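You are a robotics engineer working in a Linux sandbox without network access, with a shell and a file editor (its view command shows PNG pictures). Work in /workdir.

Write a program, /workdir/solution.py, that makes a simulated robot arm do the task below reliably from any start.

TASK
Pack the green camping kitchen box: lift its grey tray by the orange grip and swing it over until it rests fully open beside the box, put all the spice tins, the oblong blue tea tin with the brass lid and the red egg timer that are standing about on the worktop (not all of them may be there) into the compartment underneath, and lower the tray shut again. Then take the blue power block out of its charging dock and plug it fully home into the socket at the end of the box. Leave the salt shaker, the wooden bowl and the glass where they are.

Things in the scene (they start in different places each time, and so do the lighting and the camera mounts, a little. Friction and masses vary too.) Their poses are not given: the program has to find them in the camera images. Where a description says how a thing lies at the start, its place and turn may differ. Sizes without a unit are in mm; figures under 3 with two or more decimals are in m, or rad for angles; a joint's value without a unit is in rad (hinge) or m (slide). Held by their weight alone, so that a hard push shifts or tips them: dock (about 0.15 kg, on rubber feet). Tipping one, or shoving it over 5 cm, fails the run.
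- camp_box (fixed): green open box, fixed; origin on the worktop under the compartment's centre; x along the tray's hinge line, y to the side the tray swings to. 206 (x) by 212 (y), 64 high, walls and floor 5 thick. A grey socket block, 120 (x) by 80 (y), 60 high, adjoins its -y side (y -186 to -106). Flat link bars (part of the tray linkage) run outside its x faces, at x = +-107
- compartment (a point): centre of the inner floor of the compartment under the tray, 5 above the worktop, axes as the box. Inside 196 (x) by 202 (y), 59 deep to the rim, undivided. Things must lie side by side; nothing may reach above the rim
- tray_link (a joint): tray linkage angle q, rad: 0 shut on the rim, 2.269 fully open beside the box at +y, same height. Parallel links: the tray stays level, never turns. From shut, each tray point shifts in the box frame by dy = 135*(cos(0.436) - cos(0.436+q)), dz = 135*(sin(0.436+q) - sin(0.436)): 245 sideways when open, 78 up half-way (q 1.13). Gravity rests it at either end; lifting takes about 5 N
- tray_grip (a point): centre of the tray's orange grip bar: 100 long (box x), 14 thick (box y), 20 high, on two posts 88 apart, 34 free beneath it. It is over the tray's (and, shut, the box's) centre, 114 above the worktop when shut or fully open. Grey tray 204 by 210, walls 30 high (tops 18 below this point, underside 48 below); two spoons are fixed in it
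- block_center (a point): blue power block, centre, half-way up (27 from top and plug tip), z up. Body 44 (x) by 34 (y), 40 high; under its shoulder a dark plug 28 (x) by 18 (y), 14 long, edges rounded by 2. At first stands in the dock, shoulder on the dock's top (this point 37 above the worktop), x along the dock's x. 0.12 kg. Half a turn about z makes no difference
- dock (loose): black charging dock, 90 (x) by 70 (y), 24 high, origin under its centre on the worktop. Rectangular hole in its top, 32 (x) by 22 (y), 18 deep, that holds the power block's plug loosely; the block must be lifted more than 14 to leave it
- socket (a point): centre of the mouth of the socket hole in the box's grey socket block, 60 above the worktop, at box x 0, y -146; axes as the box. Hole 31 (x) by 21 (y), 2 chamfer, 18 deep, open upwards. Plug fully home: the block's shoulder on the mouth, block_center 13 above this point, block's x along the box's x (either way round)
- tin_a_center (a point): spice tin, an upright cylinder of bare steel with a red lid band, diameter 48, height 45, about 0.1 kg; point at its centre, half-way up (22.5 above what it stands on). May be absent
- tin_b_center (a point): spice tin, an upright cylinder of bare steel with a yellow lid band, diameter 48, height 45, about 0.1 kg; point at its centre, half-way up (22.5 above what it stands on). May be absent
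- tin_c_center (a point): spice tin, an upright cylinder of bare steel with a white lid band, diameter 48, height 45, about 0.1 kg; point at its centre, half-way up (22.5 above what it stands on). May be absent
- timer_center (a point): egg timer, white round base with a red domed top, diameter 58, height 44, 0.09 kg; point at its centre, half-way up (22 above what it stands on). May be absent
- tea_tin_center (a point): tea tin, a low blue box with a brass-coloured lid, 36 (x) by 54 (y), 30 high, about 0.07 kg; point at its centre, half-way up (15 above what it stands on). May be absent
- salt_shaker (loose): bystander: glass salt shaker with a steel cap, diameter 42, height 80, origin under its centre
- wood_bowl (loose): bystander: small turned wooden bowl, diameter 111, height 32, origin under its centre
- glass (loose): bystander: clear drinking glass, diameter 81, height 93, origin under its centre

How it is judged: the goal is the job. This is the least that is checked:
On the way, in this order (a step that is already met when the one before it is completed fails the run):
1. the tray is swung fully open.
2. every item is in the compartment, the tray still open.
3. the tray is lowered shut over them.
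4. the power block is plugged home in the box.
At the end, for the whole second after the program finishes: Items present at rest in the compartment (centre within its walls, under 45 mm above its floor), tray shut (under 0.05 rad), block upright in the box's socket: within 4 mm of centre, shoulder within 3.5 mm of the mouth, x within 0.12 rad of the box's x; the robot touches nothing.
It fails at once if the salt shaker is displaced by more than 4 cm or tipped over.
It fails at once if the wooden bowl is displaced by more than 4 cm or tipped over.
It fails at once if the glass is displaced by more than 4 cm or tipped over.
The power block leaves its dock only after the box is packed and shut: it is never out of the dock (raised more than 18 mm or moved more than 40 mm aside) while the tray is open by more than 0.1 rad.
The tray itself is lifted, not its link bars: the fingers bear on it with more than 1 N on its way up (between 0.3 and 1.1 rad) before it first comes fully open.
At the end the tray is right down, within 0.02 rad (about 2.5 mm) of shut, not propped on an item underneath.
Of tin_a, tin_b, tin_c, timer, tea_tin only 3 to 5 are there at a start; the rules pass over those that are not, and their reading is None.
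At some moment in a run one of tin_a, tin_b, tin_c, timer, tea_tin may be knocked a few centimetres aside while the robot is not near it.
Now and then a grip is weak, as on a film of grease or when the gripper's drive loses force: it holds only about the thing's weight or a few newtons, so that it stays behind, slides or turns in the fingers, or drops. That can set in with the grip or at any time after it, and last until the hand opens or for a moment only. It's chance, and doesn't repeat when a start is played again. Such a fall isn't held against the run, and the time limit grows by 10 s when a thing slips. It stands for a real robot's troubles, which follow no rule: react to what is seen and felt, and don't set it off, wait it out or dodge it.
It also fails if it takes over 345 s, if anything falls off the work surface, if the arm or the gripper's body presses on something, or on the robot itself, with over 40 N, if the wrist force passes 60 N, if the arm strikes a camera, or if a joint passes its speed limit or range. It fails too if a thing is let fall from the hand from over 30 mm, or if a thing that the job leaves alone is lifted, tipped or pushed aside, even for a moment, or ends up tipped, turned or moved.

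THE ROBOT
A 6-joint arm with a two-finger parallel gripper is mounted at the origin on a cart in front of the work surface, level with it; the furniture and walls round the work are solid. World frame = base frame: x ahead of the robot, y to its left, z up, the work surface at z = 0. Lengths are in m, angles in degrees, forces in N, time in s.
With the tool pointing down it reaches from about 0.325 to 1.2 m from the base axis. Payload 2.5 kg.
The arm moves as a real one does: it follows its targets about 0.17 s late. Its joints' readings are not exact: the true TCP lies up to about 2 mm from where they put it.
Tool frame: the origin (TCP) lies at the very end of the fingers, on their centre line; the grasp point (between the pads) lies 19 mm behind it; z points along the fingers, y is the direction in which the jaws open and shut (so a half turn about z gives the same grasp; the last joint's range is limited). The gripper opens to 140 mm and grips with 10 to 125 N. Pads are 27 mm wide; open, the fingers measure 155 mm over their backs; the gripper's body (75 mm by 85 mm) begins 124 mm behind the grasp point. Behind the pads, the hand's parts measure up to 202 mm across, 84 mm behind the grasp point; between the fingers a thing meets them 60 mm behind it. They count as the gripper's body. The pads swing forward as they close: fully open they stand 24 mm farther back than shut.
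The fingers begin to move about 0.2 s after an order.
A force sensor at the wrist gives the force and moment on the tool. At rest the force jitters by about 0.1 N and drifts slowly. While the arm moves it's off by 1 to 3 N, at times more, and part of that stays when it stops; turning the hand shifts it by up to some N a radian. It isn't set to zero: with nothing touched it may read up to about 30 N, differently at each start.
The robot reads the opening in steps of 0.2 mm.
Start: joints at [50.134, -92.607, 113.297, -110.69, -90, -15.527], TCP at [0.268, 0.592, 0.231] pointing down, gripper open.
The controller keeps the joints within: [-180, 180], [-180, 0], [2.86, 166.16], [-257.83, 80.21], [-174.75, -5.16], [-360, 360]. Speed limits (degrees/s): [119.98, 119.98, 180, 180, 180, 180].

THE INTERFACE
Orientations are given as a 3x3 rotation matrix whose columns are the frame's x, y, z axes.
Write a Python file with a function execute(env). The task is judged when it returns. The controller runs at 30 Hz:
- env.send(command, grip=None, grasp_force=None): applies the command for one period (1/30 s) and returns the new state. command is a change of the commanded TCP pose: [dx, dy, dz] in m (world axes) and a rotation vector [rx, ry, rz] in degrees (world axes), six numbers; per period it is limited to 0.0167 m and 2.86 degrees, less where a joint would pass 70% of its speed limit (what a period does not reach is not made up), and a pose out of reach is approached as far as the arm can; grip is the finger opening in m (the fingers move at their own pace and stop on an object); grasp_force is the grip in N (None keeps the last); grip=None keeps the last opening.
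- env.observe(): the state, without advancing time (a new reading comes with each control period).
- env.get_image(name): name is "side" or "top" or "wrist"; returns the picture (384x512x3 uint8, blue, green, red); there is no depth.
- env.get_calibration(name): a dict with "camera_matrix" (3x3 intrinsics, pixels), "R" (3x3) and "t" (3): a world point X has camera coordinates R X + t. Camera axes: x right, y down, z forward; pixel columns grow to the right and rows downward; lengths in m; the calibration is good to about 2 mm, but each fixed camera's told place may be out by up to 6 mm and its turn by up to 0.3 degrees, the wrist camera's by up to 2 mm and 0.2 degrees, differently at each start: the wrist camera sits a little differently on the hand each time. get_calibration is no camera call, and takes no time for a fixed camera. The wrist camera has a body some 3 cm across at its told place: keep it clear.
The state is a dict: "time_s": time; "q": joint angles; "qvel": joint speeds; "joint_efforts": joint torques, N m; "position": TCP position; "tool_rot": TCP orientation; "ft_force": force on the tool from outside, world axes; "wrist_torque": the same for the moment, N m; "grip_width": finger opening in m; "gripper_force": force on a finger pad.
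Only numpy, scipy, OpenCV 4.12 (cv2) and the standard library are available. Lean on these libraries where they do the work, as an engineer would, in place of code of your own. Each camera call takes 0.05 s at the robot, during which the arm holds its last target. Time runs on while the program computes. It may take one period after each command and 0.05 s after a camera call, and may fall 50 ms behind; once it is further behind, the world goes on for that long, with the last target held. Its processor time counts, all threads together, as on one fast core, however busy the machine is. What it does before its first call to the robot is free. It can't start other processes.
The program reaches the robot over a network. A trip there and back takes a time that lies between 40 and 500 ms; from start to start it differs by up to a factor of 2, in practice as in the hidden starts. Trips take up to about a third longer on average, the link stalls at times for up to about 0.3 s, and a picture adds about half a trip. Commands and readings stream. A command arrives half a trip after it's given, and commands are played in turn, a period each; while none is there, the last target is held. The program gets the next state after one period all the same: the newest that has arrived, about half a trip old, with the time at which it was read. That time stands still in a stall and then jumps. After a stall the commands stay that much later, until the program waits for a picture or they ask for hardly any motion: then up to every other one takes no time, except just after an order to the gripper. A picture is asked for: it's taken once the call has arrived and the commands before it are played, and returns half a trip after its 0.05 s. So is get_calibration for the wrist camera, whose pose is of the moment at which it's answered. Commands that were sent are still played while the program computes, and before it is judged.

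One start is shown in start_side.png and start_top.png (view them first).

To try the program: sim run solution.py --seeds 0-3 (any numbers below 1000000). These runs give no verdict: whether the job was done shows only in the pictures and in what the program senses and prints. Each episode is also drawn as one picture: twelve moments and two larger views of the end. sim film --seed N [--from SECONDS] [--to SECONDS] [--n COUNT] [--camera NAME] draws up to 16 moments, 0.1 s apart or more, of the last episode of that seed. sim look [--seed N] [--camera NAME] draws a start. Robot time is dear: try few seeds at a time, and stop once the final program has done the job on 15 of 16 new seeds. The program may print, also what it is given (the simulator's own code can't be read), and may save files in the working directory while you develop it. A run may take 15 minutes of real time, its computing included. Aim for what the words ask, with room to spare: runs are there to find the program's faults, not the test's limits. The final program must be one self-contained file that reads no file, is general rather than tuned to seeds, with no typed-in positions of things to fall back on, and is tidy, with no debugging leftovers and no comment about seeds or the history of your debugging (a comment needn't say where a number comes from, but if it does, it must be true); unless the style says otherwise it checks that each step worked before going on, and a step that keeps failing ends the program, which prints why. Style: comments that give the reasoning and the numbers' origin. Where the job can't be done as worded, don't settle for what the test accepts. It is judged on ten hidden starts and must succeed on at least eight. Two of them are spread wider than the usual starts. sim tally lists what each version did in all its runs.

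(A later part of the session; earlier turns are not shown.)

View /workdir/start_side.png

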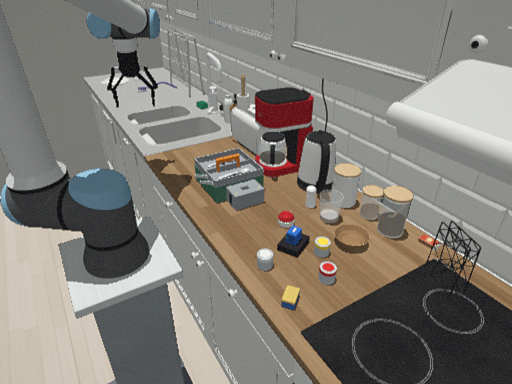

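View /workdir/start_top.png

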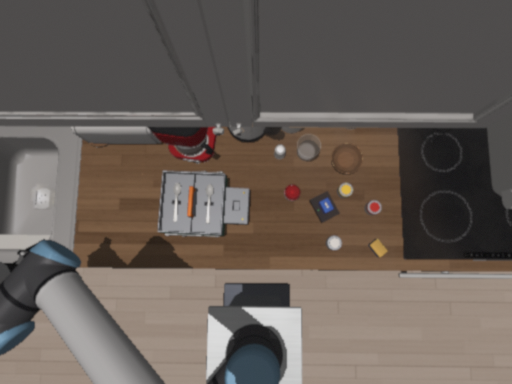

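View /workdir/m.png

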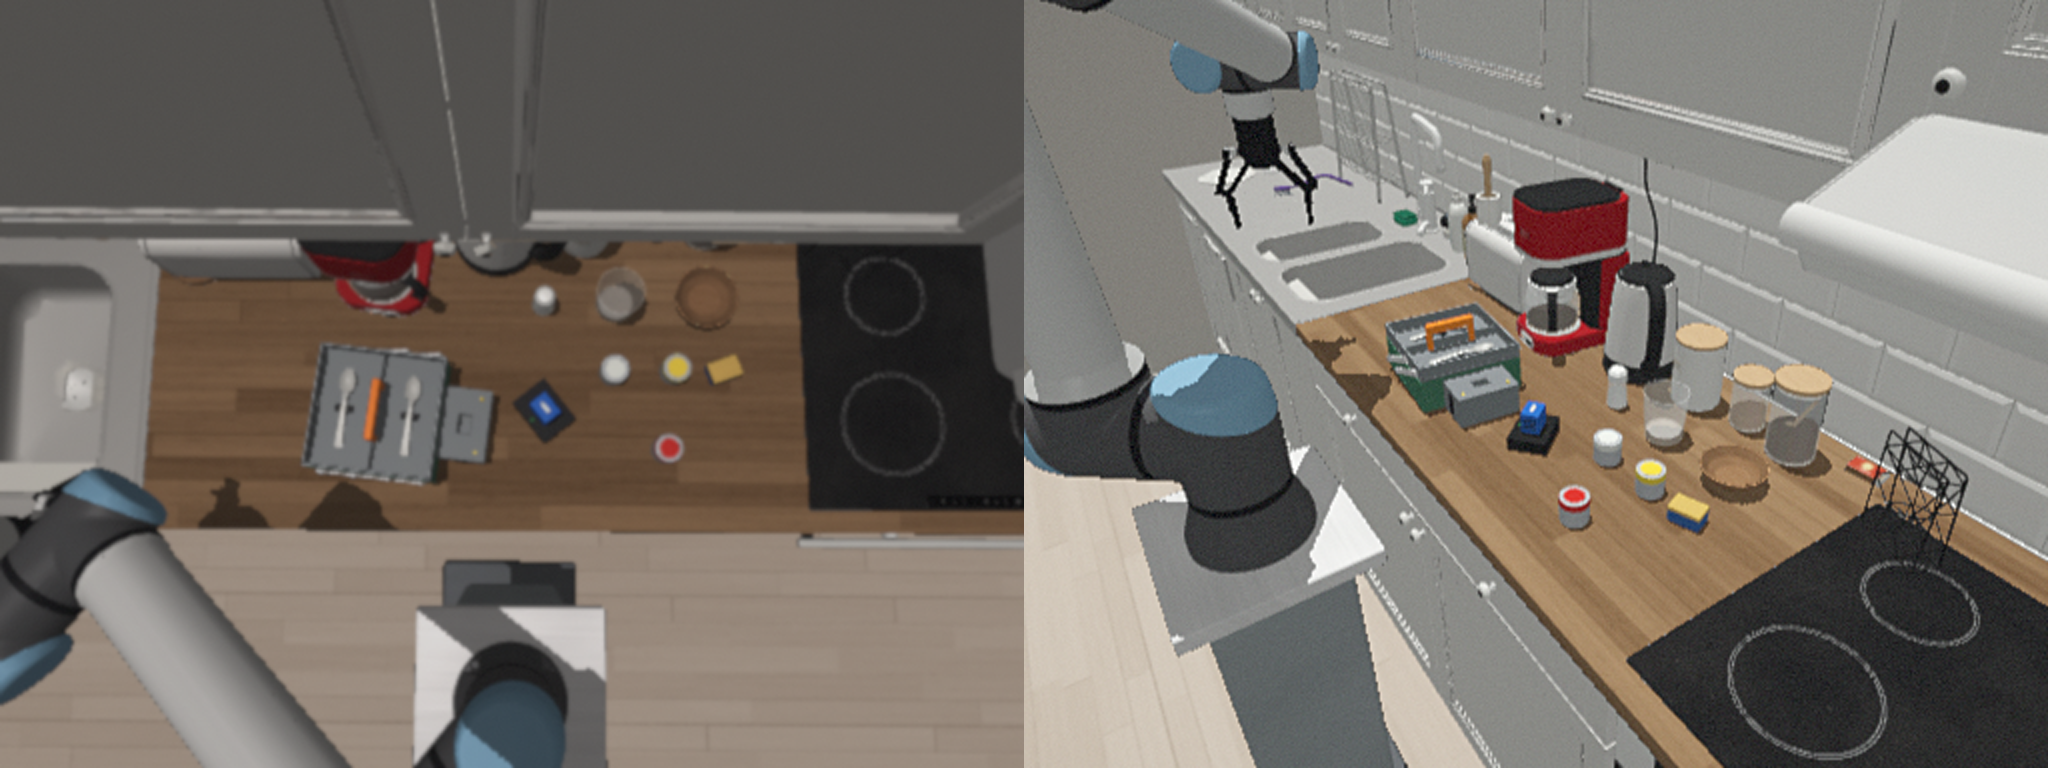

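```bash
cd /workdir; cat > tri.py <<'E'
import pickle,numpy as np,cv2
np.set_printoptions(precision=3,suppress=True)
o=pickle.load(open('d/p0.pkl','rb'))
P={n:o[n][1]['camera_matrix']@np.c_[o[n][1]['R'],o[n][1]['t']] for n in o}
def tri(a,b):
    X=cv2.triangulatePoints(P['top'],P['side'],np.array(a,float)/2-.25,(np.array(b,float)-[1024,0])/2-.25);X=X[:,0]/X[3,0]
    return X[:3],[(lambda v:v[:2]/v[2]*2)(P[n]@X) for n in['top','side']]
print('knob',tri((444,246),(1546,115)),tri((482,245),(1561,120)))
print('hood',tri((1020,390),(1790,215)))
print('coffee top',tri((350,256),(1525,195)))
print('shaker',tri((545,296),(1618,372)))
print('grip',tri((374,409),(1450,322)))
def pl(u,v,z):
    c=o['top'][1];C=-c['R'].T@c['t'];d=c['R'].T@np.linalg.inv(c['camera_matrix'])@[u/2,v/2,1];return C+d*(z-C[2])/d[2]
for n,p in dict(edge=(500,530,0),coffee=(380,314,.03),glass=(620,298,0),bowl=(706,298,.03),hob=(803,400,0),sink=(150,400,0),kettle=(495,275,0.02),toaster=(220,277,.05)).items():print(n,pl(*p))
E
python3 tri.py
```

```text
knob (array([0.614, 0.082, 0.514]), [array([441.893, 248.186]), array([523.966, 113.891])]) (array([0.614, 0.039, 0.513]), [array([479.479, 247.799]), array([539.621, 118.684])])
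hood (array([ 0.448, -0.542,  0.549]), [array([1020.405,  388.42 ]), array([763.726, 215.231])])
coffee top (array([0.659, 0.226, 0.335]), [array([348.489, 257.309]), array([502.176, 194.148])])
shaker (array([ 0.674, -0.054,  0.067]), [array([543.583, 297.01 ]), array([595.33 , 371.042])])
grip (array([0.473, 0.224, 0.116]), [array([372.801, 409.991]), array([427.05 , 321.294])])
edge [0.28  0.019 0.   ]
coffee [0.652 0.231 0.03 ]
glass [ 0.69  -0.194  0.   ]
bowl [ 0.683 -0.341  0.03 ]
hob [ 0.506 -0.513  0.   ]
sink [0.503 0.635 0.   ]
kettle [0.726 0.03  0.02 ]
toaster [0.712 0.507 0.05 ]
```

```bash
cd /workdir; cat > fk.py <<'E'
import numpy as np
np.set_printoptions(precision=4,suppress=True)
q=np.radians([50.134, -92.607, 113.297, -110.69, -90, -15.527])
for d,a in [([.1807,0,0,.17415,.11985,.11655],[0,-.6127,-.57155,0,0,0]),([.1625,0,0,.1333,.0997,.0996],[0,-.425,-.3922,0,0,0])]:
  al=[np.pi/2,0,0,np.pi/2,-np.pi/2,0]
  T=np.diag([-1.,-1,1,1])
  for i in range(6):
    c,s,ca,sa=np.cos(q[i]),np.sin(q[i]),np.cos(al[i]),np.sin(al[i])
    T=T@np.array([[c,-s*ca,s*sa,a[i]*c],[s,c*ca,-c*sa,a[i]*s],[0,sa,ca,d[i]],[0,0,0,1]]);print(T[:3,3])
  print(T)
E
python3 fk.py; python3 -c "
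import cv2,numpy as np,pickle
o=pickle.load(open('d/p0.pkl','rb'))
im=cv2.resize(o['side'][0][:192],None,fx=4,fy=4,interpolation=cv2.INTER_CUBIC)
c=o['top'][1];C=-c['R'].T@c['t'];d=c['R'].T@np.linalg.inv(c['camera_matrix'])@[300,120.5,1]
c=o['side'][1];P=c['camera_matrix']@np.c_[c['R'],c['t']]
for z in (.42,.46,.50):
  X=C+d*(z-C[2])/d[2];print(X)
  for y in np.arange(-.5,1,.05):
    v=P@[X[0],y,z,1];cv2.circle(im,tuple((v[:2]/v[2]*4+1.5).astype(int)),2,(0,0,255),-1)
cv2.imwrite('m.png',im)"
```

View /workdir/m.png

```text
[0.     0.     0.1807]
[-0.0179 -0.0214  0.7928]
[0.3249 0.389  0.5908]
[0.1912 0.5006 0.5908]
[0.268  0.5926 0.5908]
[0.268  0.5926 0.4743]
[[ 0.9111 -0.4121 -0.      0.268 ]
 [-0.4121 -0.9111  0.      0.5926]
 [-0.     -0.     -1.      0.4743]
 [ 0.      0.      0.      1.    ]]
[0.     0.     0.1625]
[-0.0124 -0.0148  0.5871]
[0.2228 0.2668 0.4485]
[0.1205 0.3522 0.4485]
[0.1844 0.4287 0.4485]
[0.1844 0.4287 0.3489]
[[ 0.9111 -0.4121 -0.      0.1844]
 [-0.4121 -0.9111  0.      0.4287]
 [-0.     -0.     -1.      0.3489]
 [ 0.      0.      0.      1.    ]]
[ 0.65455433 -0.10992033  0.42      ]
[ 0.64103149 -0.10513673  0.46      ]
[ 0.62750865 -0.10035313  0.5       ]
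```

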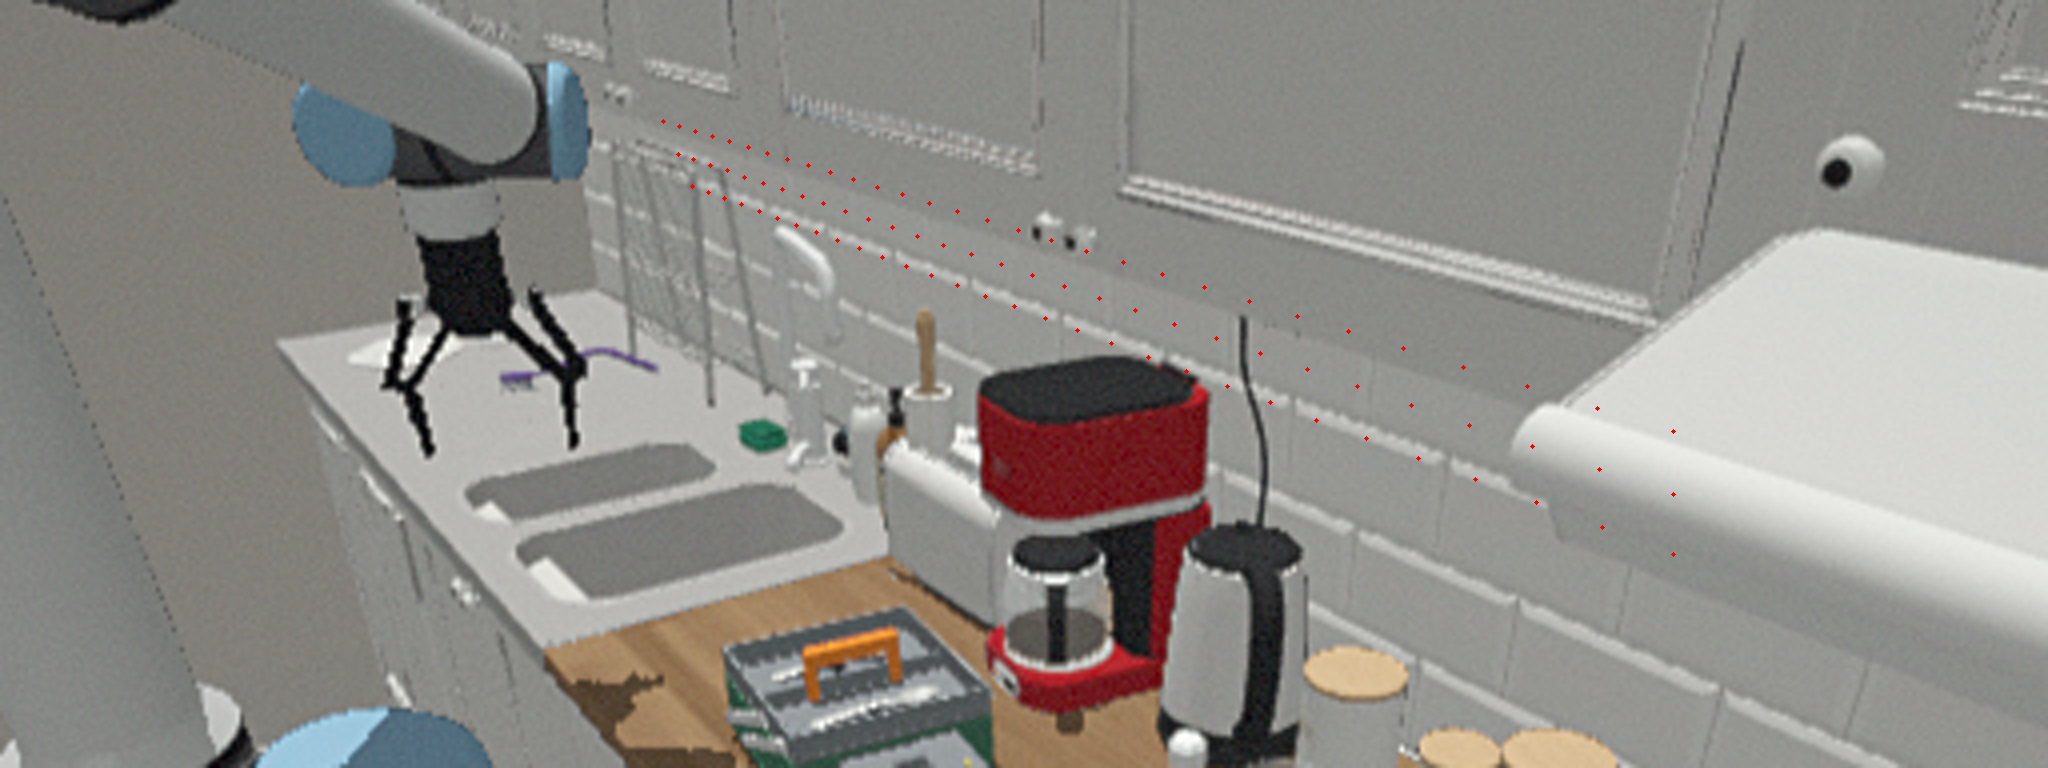

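```bash
cd /workdir; cat > p1.py <<'E'
import numpy as np, cv2, pickle, os
from scipy.spatial.transform import Rotation as Rot
np.set_printoptions(precision=4,suppress=True,linewidth=150)
def Rof(yaw): return Rot.from_euler('z',yaw)*Rot.from_euler('x',np.pi)
class A:
    def __init__(s,env):
        s.env=env;s.s=env.observe();s.p=np.array(s.s['position']);R=s.s['tool_rot'];s.R=Rot.from_matrix(R);s.yaw=np.arctan2(R[1,0],R[0,0]);s.log=[];s.im={}
    def step(s,p,yaw,**k):
        R=Rof(yaw);s.s=s.env.send(np.r_[p-s.p,(R*s.R.inv()).as_rotvec(degrees=True)],**k);s.p=np.array(p);s.R=R;s.yaw=yaw
        s.log.append(np.r_[s.s['time_s'],s.p,s.s['position'],s.s['ft_force'],s.s['grip_width'],s.s['gripper_force'],s.s['wrist_torque']])
    def move(s,p,yaw=None,v=.25):
        p0,y0=s.p,s.yaw;yaw=y0 if yaw is None else yaw;p=np.array(p)
        n=int(max(np.linalg.norm(p-p0)/v*1.57,abs(yaw-y0)/1.2*1.57,.4)*30)
        for i in range(1,n+1):
            u=.5-.5*np.cos(np.pi*i/n);s.step(p0+u*(p-p0),y0+u*(yaw-y0))
    def wait(s,t,**k):
        for i in range(int(t*30)):s.step(s.p,s.yaw,**k)
    def shot(s,key,n='wrist'):
        if n=='wrist':s.wait(.6)
        im=s.env.get_image(n);c=s.env.get_calibration(n);s.im[key]=(im,c,s.env.observe());return im,c
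def back(c,uv,z):
    C=-c['R'].T@c['t'];d=np.c_[uv,np.ones(len(uv))]@np.linalg.inv(c['camera_matrix']).T@c['R'];return C+d*((z-C[2])/d[:,2:])
def bar(im,c):
    h=cv2.cvtColor(im,cv2.COLOR_BGR2HSV);m=cv2.inRange(h,(6,175,130),(19,255,255))
    n,l,st,_=cv2.connectedComponentsWithStats(m);best=None
    for i in range(1,n):
        P=back(c,np.argwhere(l==i)[:,::-1],.122)[:,:2]
        if P[:,1].mean()>0.05 and (best is None or len(P)>len(best)):best=P
    mu=best.mean(0);v=np.linalg.svd(best-mu,full_matrices=False)[2][0];return mu,np.arctan(v[1]/v[0])
def execute(env):
    a=A(env);b,yaw=bar(*a.shot('top','top'));a.shot('side','side');print(b,yaw)
    ex,ey=np.array([np.cos(yaw),np.sin(yaw)]),np.array([-np.sin(yaw),np.cos(yaw)])
    a.move([*(b-.083*ex),.23],yaw);a.shot('box')
    a.move([*(b-.146*ey-.03*ex),.14]);a.shot('socket')
    a.move([.42,-.1,.25],0)
    a.move([.42,-.23,.35],0);a.shot('survey')
    a.move([.48,-.13,.15],0);a.shot('s1')
    a.move([.48,-.33,.15],0);a.shot('s2')
    a.move([.39,-.25,.15],0);a.wait(.5,grip=.07);a.shot('s3')
    i=0
    while os.path.exists(f'd/p1_{i}.pkl'):i+=1
    pickle.dump((a.im,np.array(a.log)),open(f'd/p1_{i}.pkl','wb'));print(i)
E
sim run p1.py --seeds 11-13; ls d
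```

```text
seed 11: ran (17.92 s, 0.08 s of it while the program computed)
  peaks (forces smoothed over 0.04 s; joint_speed as a share of its limit): {'wrist_N': 1.44, 'joint_speed': 0.26}
  printed:
    [0.4539 0.2125] -0.11342396466591709
    1
seed 12: ran (17.24 s, 0.07 s of it while the program computed)
  peaks (forces smoothed over 0.04 s; joint_speed as a share of its limit): {'wrist_N': 1.37, 'joint_speed': 0.25}
  printed:
    [0.455  0.2232] -0.07855141357017761
    0
seed 13: ran (18.86 s)
  peaks (forces smoothed over 0.04 s; joint_speed as a share of its limit): {'wrist_N': 1.37, 'joint_speed': 0.26}
  printed:
    [0.5011 0.1519] -0.06574337971736822
    2
seed 11 drawn, picture: /workdir/pics/film_4_11.png
seed 12 drawn, picture: /workdir/pics/film_4_12.png
seed 13 drawn, picture: /workdir/pics/film_4_13.png
3 run
p0.pkl
p0_side.png
p0_top.png
p0_wrist.png
p0_wrist2.png
p1_0.pkl
p1_1.pkl
p1_2.pkl
```

```bash
cd /workdir; python3 -c "
import cv2,numpy as np,pickle
rows=[]
for i in range(3):
  im,_=pickle.load(open(f'd/p1_{i}.pkl','rb'))
  rows.append(np.vstack([im[k][0] for k in ['box','socket','survey','s1','s3']]))
cv2.imwrite('m.png',np.hstack(rows))"
```

View /workdir/m.png

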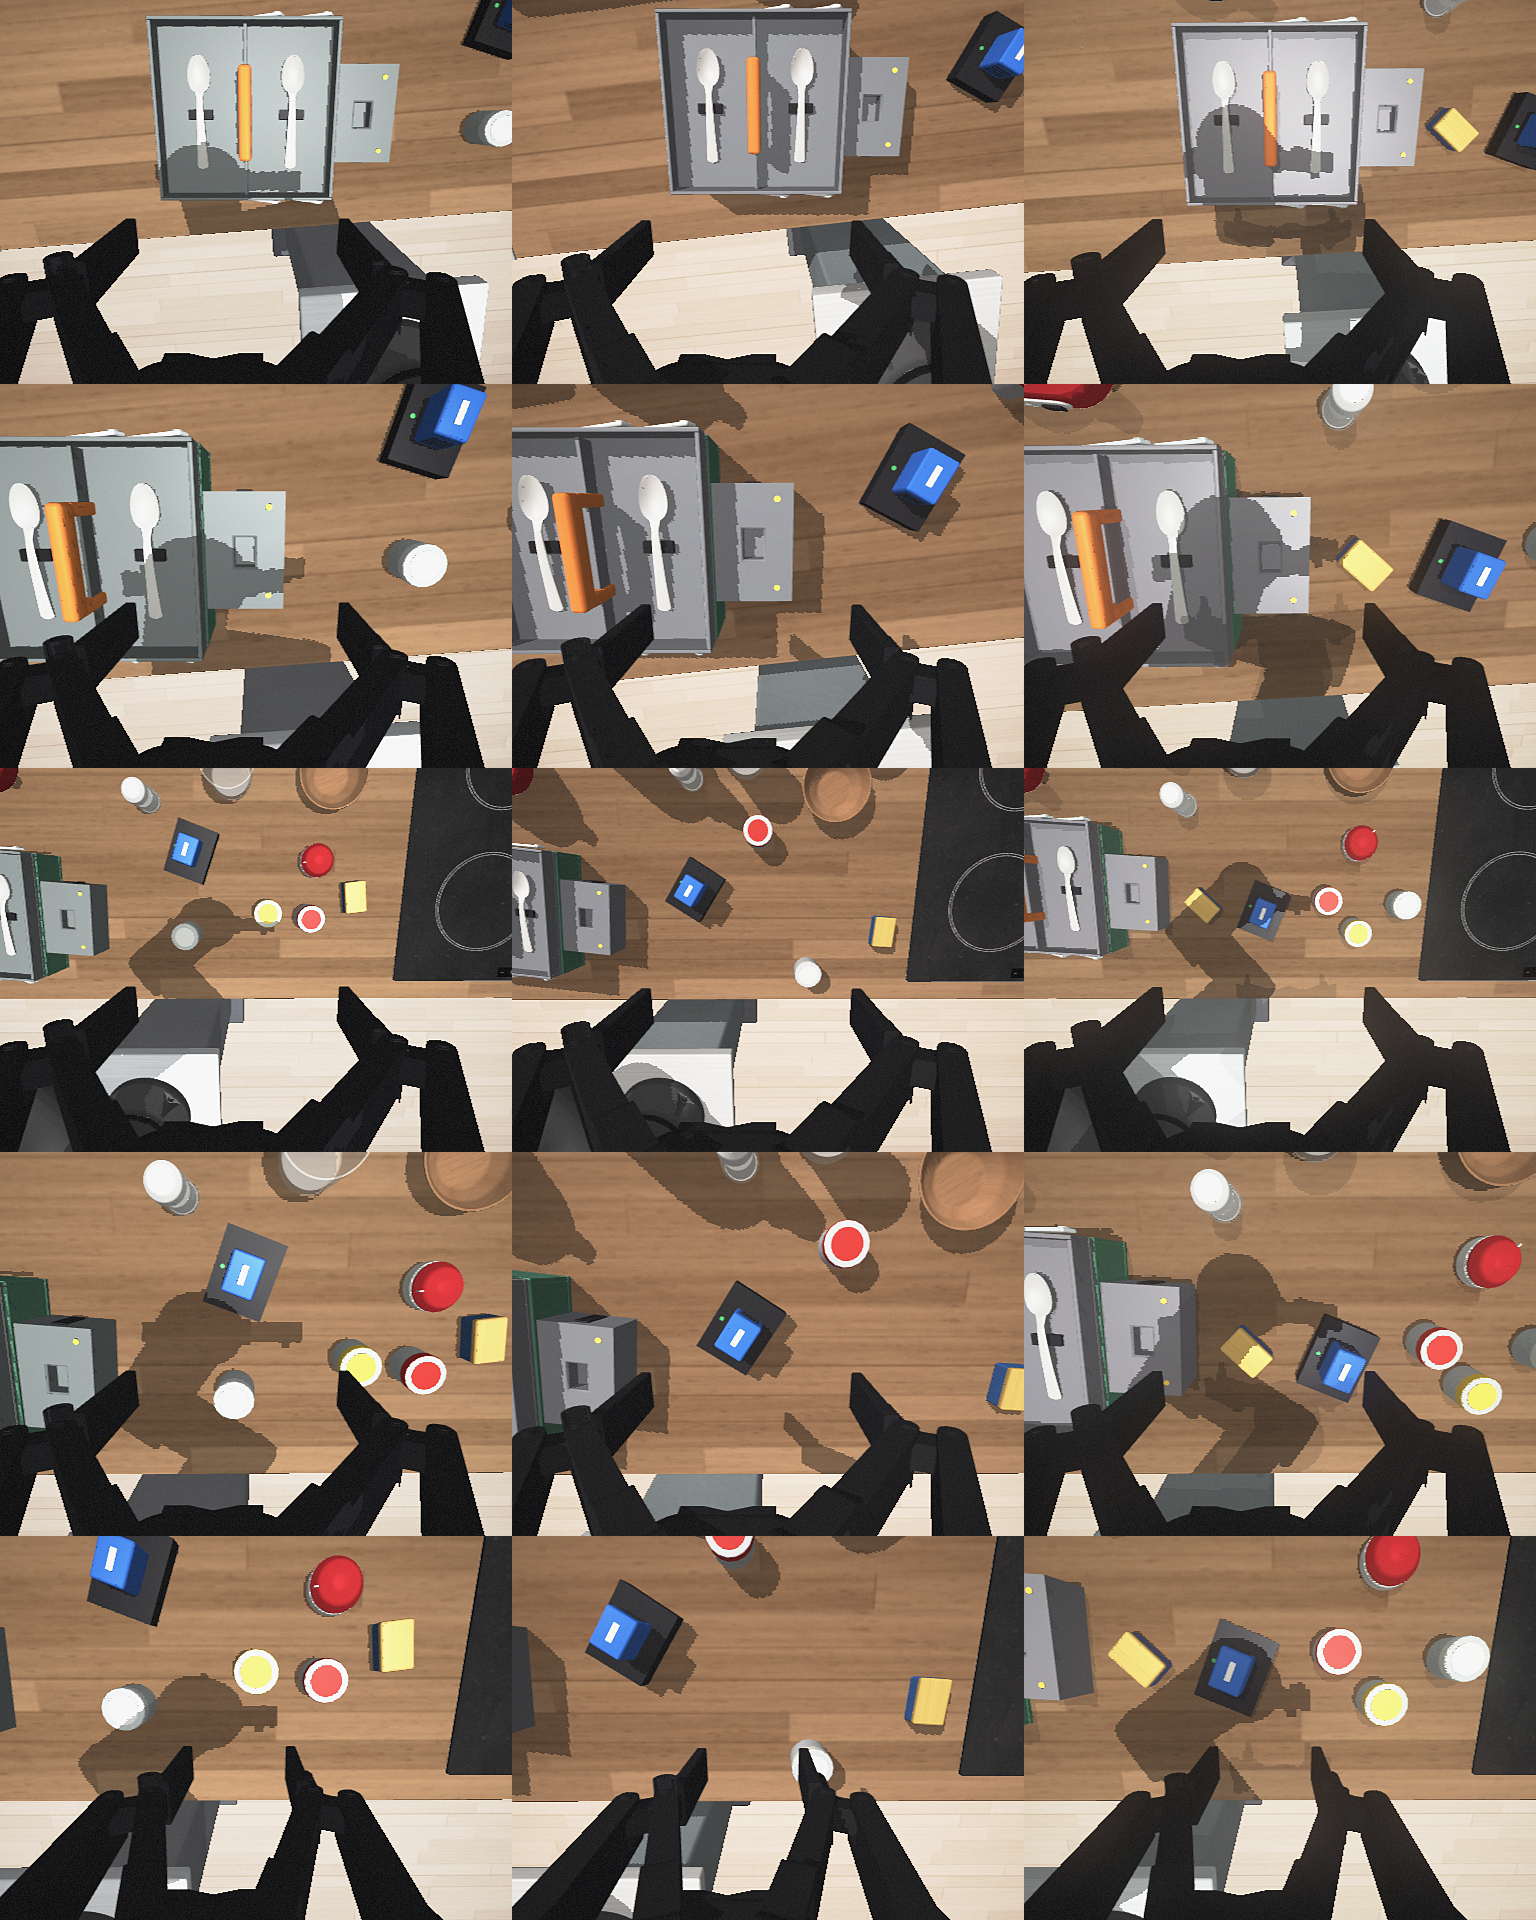

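```bash
cd /workdir; cat > v1.py <<'E'
import cv2,numpy as np,pickle
rows=[]
for i in range(3):
  im,_=pickle.load(open(f'd/p1_{i}.pkl','rb'))
  r=[]
  for k in ['survey','s1','top']:
    a=im[k][0][:256] if k!='top' else cv2.resize(im[k][0][130:258,170:426],None,fx=2,fy=2)
    f=np.log(cv2.GaussianBlur(a.astype(np.float32),(0,0),.7)+4)
    u=f[...,2]-f[...,1];v=f[...,1]-f[...,0]
    mu,mv=np.median(u),np.median(v);print(i,k,mu,mv)
    r.append(np.clip(np.dstack([128+200*(v-mv),np.hypot(u-mu,v-mv)*700,128+200*(u-mu)]),0,255).astype(np.uint8))
    r.append(cv2.cvtColor(np.clip(np.hypot(u-mu,v-mv)*700,0,255).astype(np.uint8),cv2.COLOR_GRAY2BGR))
  rows.append(np.vstack(r))
cv2.imwrite('m.png',np.hstack(rows))
E
python3 v1.py;python3 -c "
import cv2,numpy as np,pickle
rows=[]
for i in range(3):
  im,_=pickle.load(open(f'd/p1_{i}.pkl','rb'))
  rows.append(cv2.resize(np.vstack([im['socket'][0][80:240,170:330],im['s1'][0][60:220,165:325],im['s2'][0][40:200,170:330]]),None,fx=4,fy=4,interpolation=cv2.INTER_NEAREST))
cv2.imwrite('m2.png',np.hstack(rows))"
```

View /workdir/m.png

View /workdir/m2.png

```text
0 survey 0.235188 0.27665448
0 s1 0.24678707 0.28512883
0 top 0.26328254 0.29417348
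1 survey 0.24917841 0.26014066
1 s1 0.26427627 0.28096724
1 top 0.25740504 0.26543915
2 survey 0.22432518 0.25060415
2 s1 0.23821926 0.2740612
2 top 0.24097037 0.2652197
```

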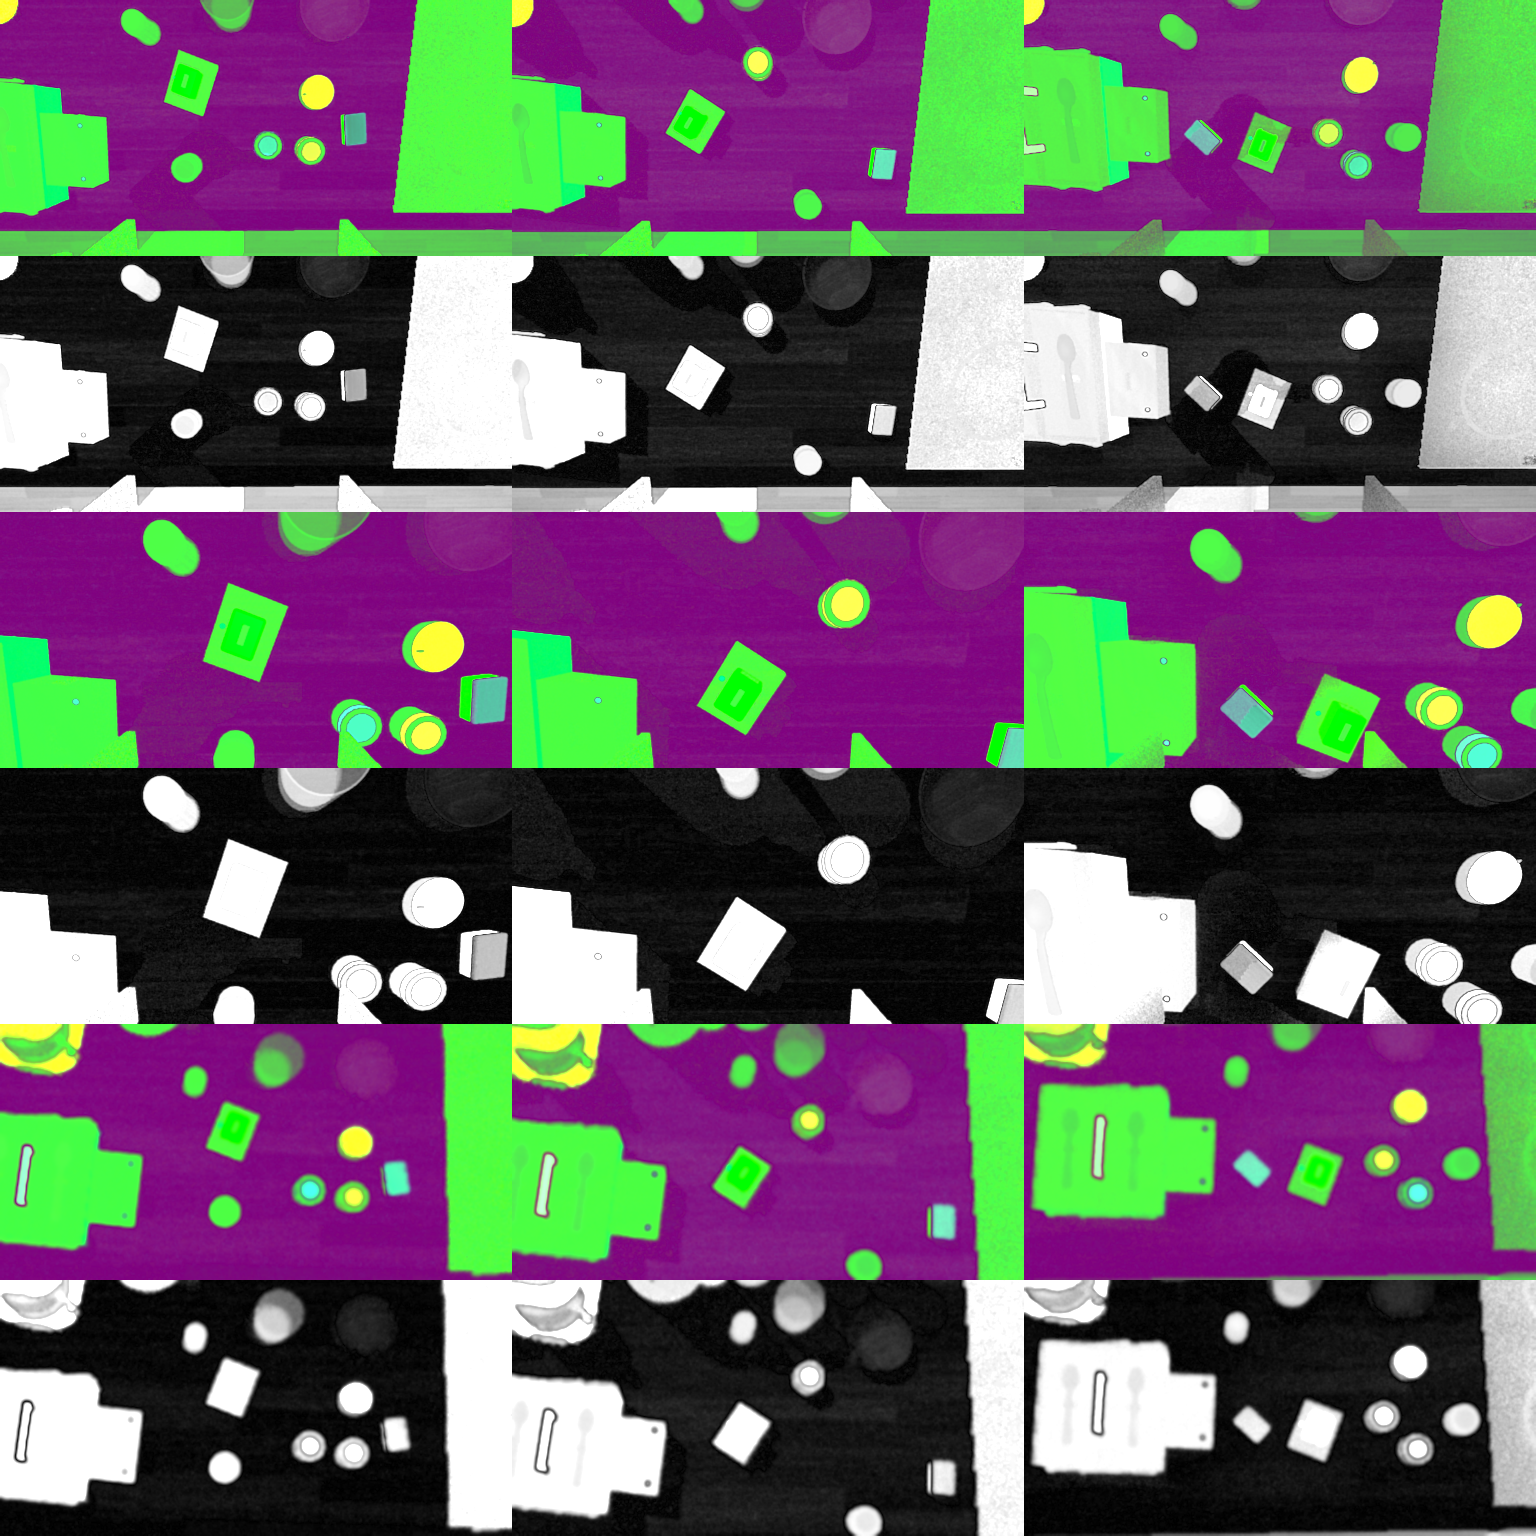

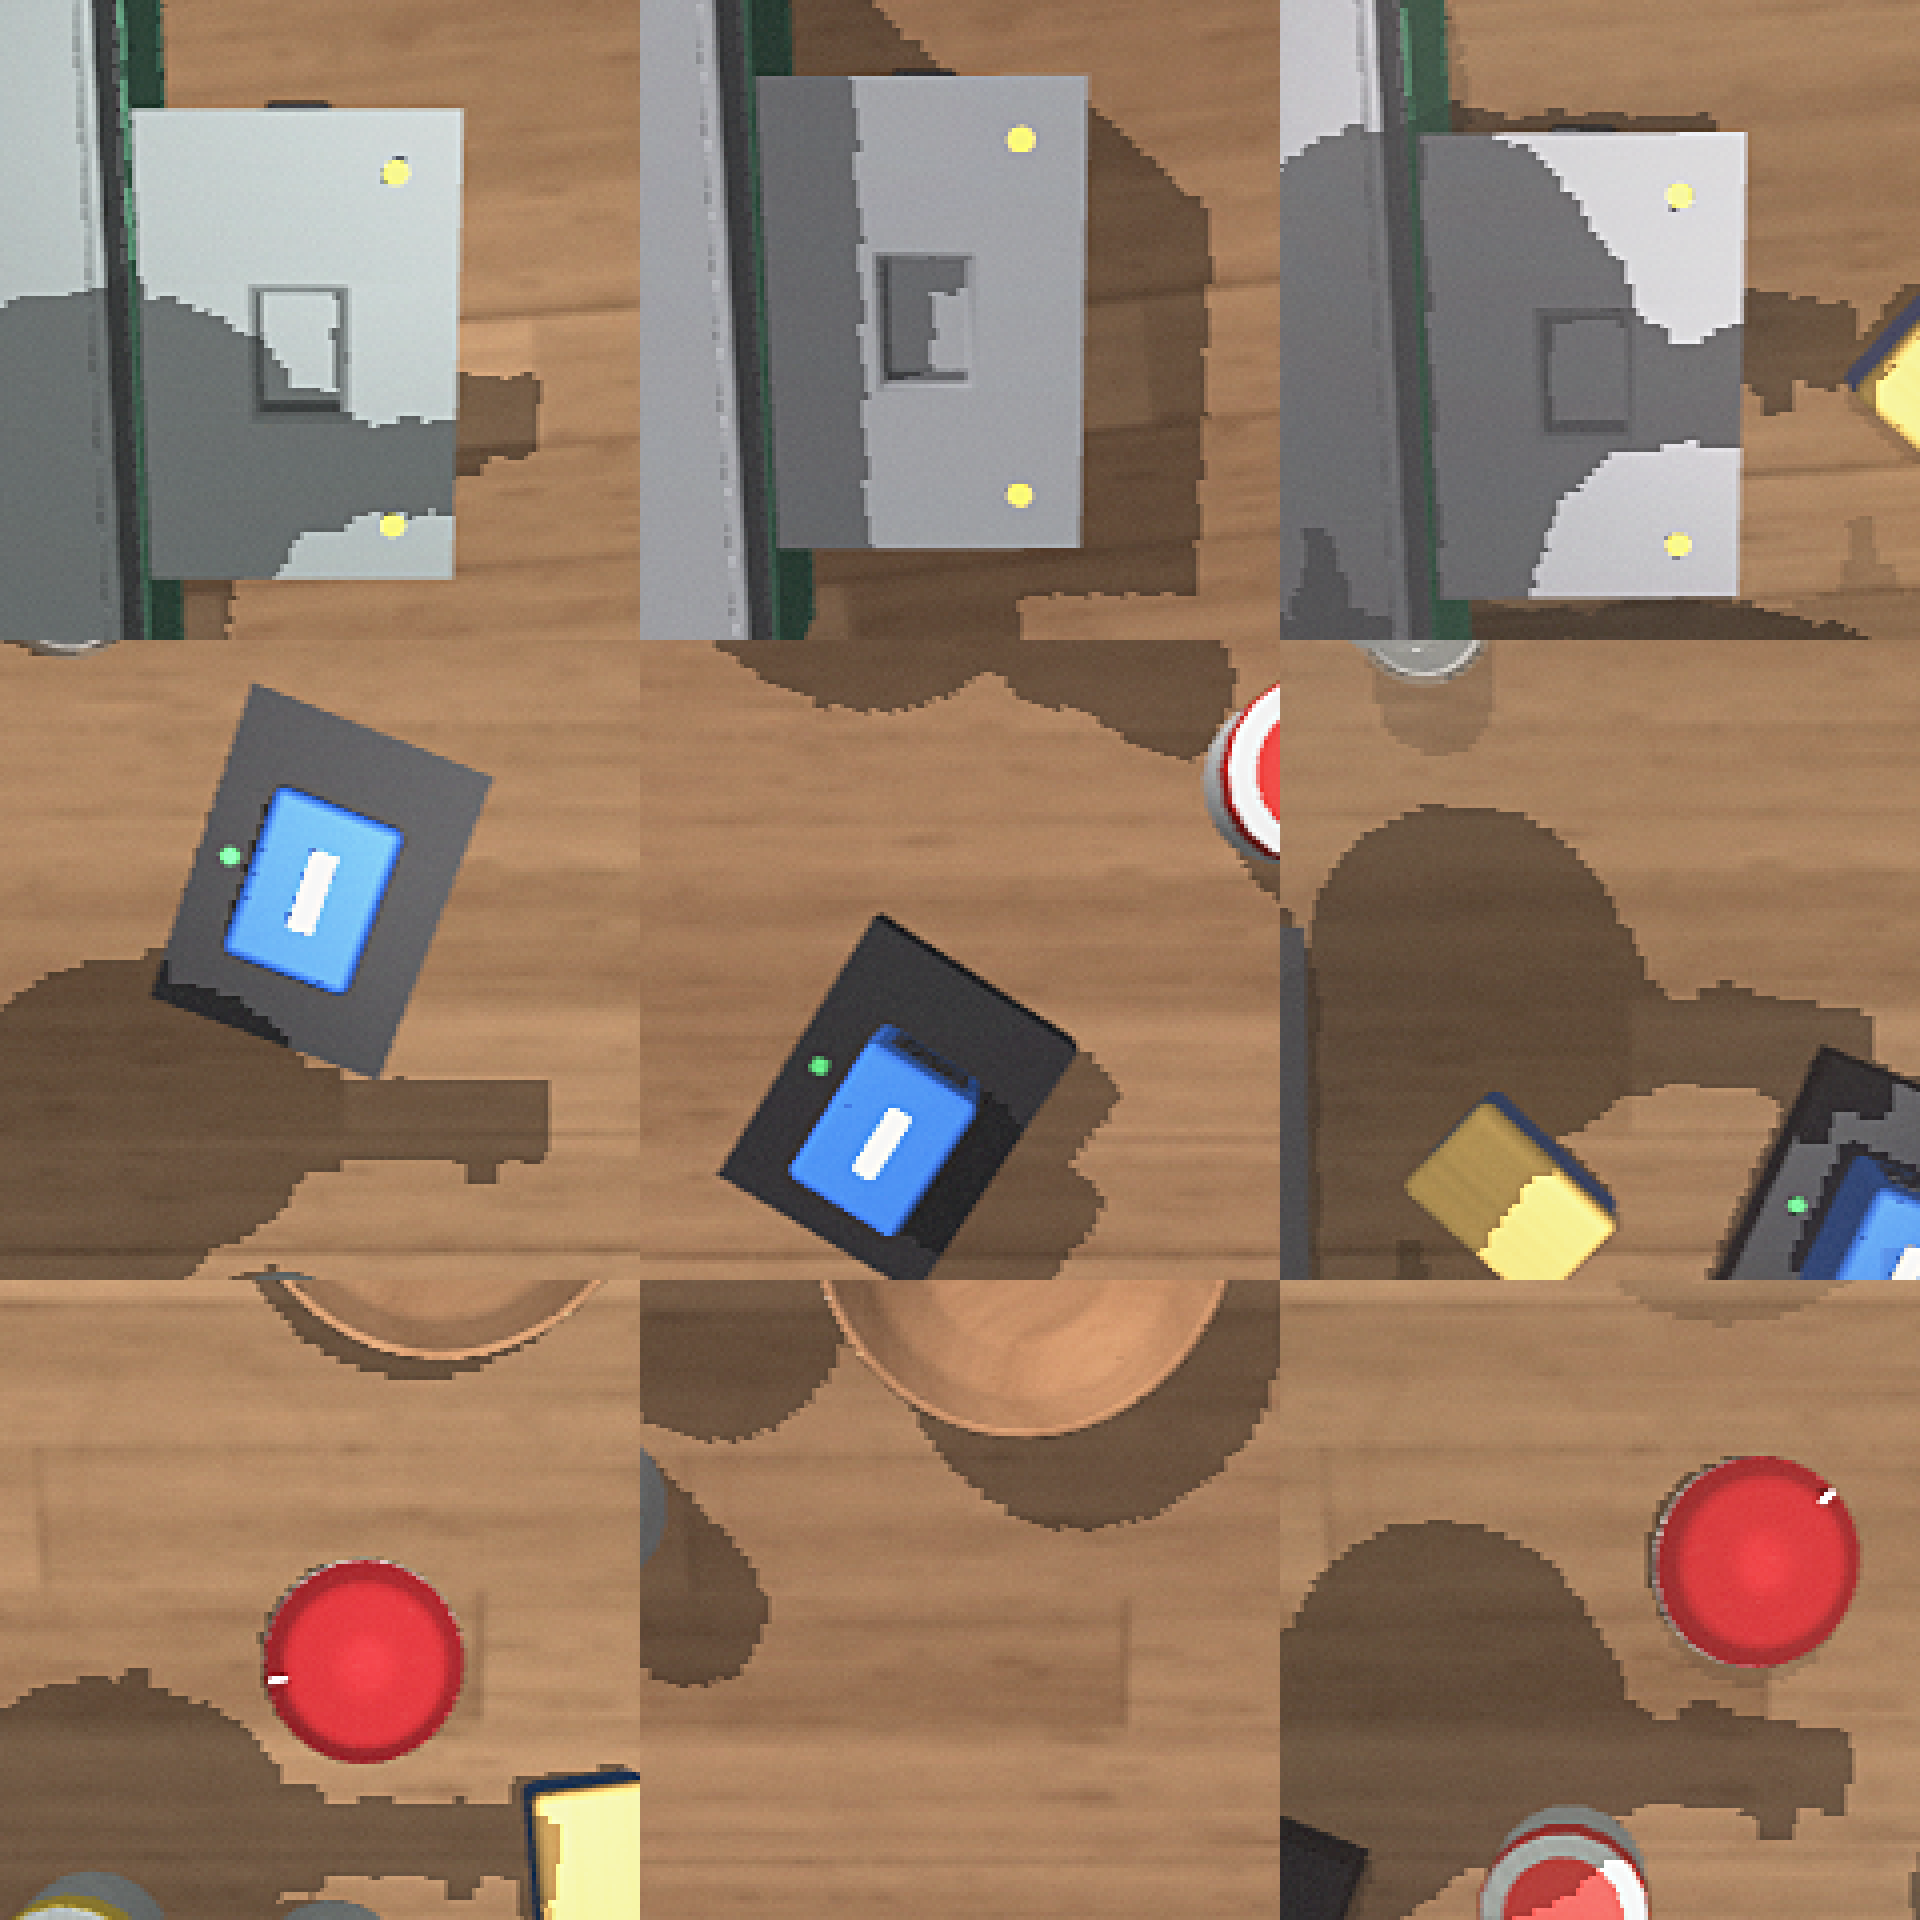

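```bash
cd /workdir; cat > v2.py <<'E'
import cv2,numpy as np,pickle
np.set_printoptions(precision=4,suppress=True,linewidth=150)
for i in range(3):
  im,log=pickle.load(open(f'd/p1_{i}.pkl','rb'))
  for k in ['box','s3']:
    a,c,s=im[k];R=s['tool_rot'];print(R.T@(-c['R'].T@c['t']-s['position']),c['camera_matrix'][0,0],s['grip_width'])
im,log=pickle.load(open('d/p1_0.pkl','rb'))
out=[]
for k in ['s1','s3']:
  a,c,s=im[k]
  Y,Z=np.meshgrid(np.arange(-.12,.12,.00025),np.arange(.01,-.16,-.00025))
  P=np.stack([Y*0+.0135,Y,Z],-1)@s['tool_rot'].T+s['position']
  q=(P@c['R'].T+c['t'])@c['camera_matrix'].T;q=(q[...,:2]/q[...,2:]).astype(np.float32)
  o=cv2.remap(a,q[...,0],q[...,1],cv2.INTER_LINEAR);o=((o/255)**.5*255).astype(np.uint8)
  o[::40]=(0,0,255);o[:,::40]=(0,0,255);o[:,480]=(0,255,0);o[40]=(0,255,0);out.append(o)
cv2.imwrite('m.png',np.hstack(out))
for i,k,pts in [(0,'s1',dict(timer=(440,135),red=(425,222),yel=(365,210),brass=(490,185),teablue=(468,185),blk=(232,125),dock=(270,105),green=(30,150),white=(234,248))),(2,'s1',dict(brass=(215,192),brass2=(228,210),blk=(310,225),blkside=(303,208),yel=(457,243),red=(417,197),timer=(470,110))),(1,'s3',dict(brass=(418,165),blkside=(125,105),blk=(88,100))),(2,'box',dict(or1=(245,100),or2=(247,155))),(0,'box',dict(or1=(245,100),or2=(245,155))),(1,'socket',dict(or1=(60,160),or2=(85,215)))]:
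  a=pickle.load(open(f'd/p1_{i}.pkl','rb'))[0][k][0]
  for n,(u,v) in pts.items():
    b=a[v-1:v+2,u-1:u+2].reshape(-1,3).mean(0);f=np.log(b+4);print(n,b.round(),'u %.2f v %.2f'%(f[2]-f[1],f[1]-f[0]))
E
python3 v2.py
```

View /workdir/m.png

```text
[ 0.0834  0.0136 -0.2241] 302.9170242454998 0.13991900000000002
[ 0.0834  0.0137 -0.2241] 302.9170242454998 0.070074
[ 0.0834  0.0136 -0.2241] 302.9170242454998 0.13991900000000002
[ 0.0834  0.0136 -0.2241] 302.9170242454998 0.070074
[ 0.0834  0.0136 -0.224 ] 302.9170242454998 0.13991900000000002
[ 0.0834  0.0136 -0.224 ] 302.9170242454998 0.070074
timer [ 72.  65. 241.] u 1.26 v -0.09
red [ 73.  79. 244.] u 1.10 v 0.07
yel [129. 247. 247.] u 0.00 v 0.64
brass [144. 235. 246.] u 0.05 v 0.48
teablue [68. 47. 30.] u -0.40 v -0.36
blk [247. 187. 115.] u -0.48 v -0.27
dock [105. 102. 104.] u 0.01 v -0.03
green [54. 66. 45.] u -0.36 v 0.18
white [247. 247. 247.] u 0.00 v 0.00
brass [ 83. 143. 174.] u 0.19 v 0.52
brass2 [144. 237. 247.] u 0.04 v 0.49
blk [243. 160.  95.] u -0.50 v -0.41
blkside [117.  71.  52.] u -0.30 v -0.48
yel [117. 243. 247.] u 0.01 v 0.72
red [ 84.  90. 246.] u 0.98 v 0.07
timer [ 63.  60. 222.] u 1.26 v -0.05
brass [118. 211. 240.] u 0.13 v 0.57
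blkside [94. 53. 34.] u -0.41 v -0.54
blk [241. 141.  76.] u -0.60 v -0.52
or1 [114. 204. 247.] u 0.19 v 0.57
or2 [ 70. 117. 205.] u 0.55 v 0.50
or1 [100. 203. 246.] u 0.19 v 0.69
or2 [100. 204. 246.] u 0.18 v 0.69
or1 [ 65. 128. 227.] u 0.56 v 0.64
or2 [ 33.  62. 108.] u 0.53 v 0.57
```

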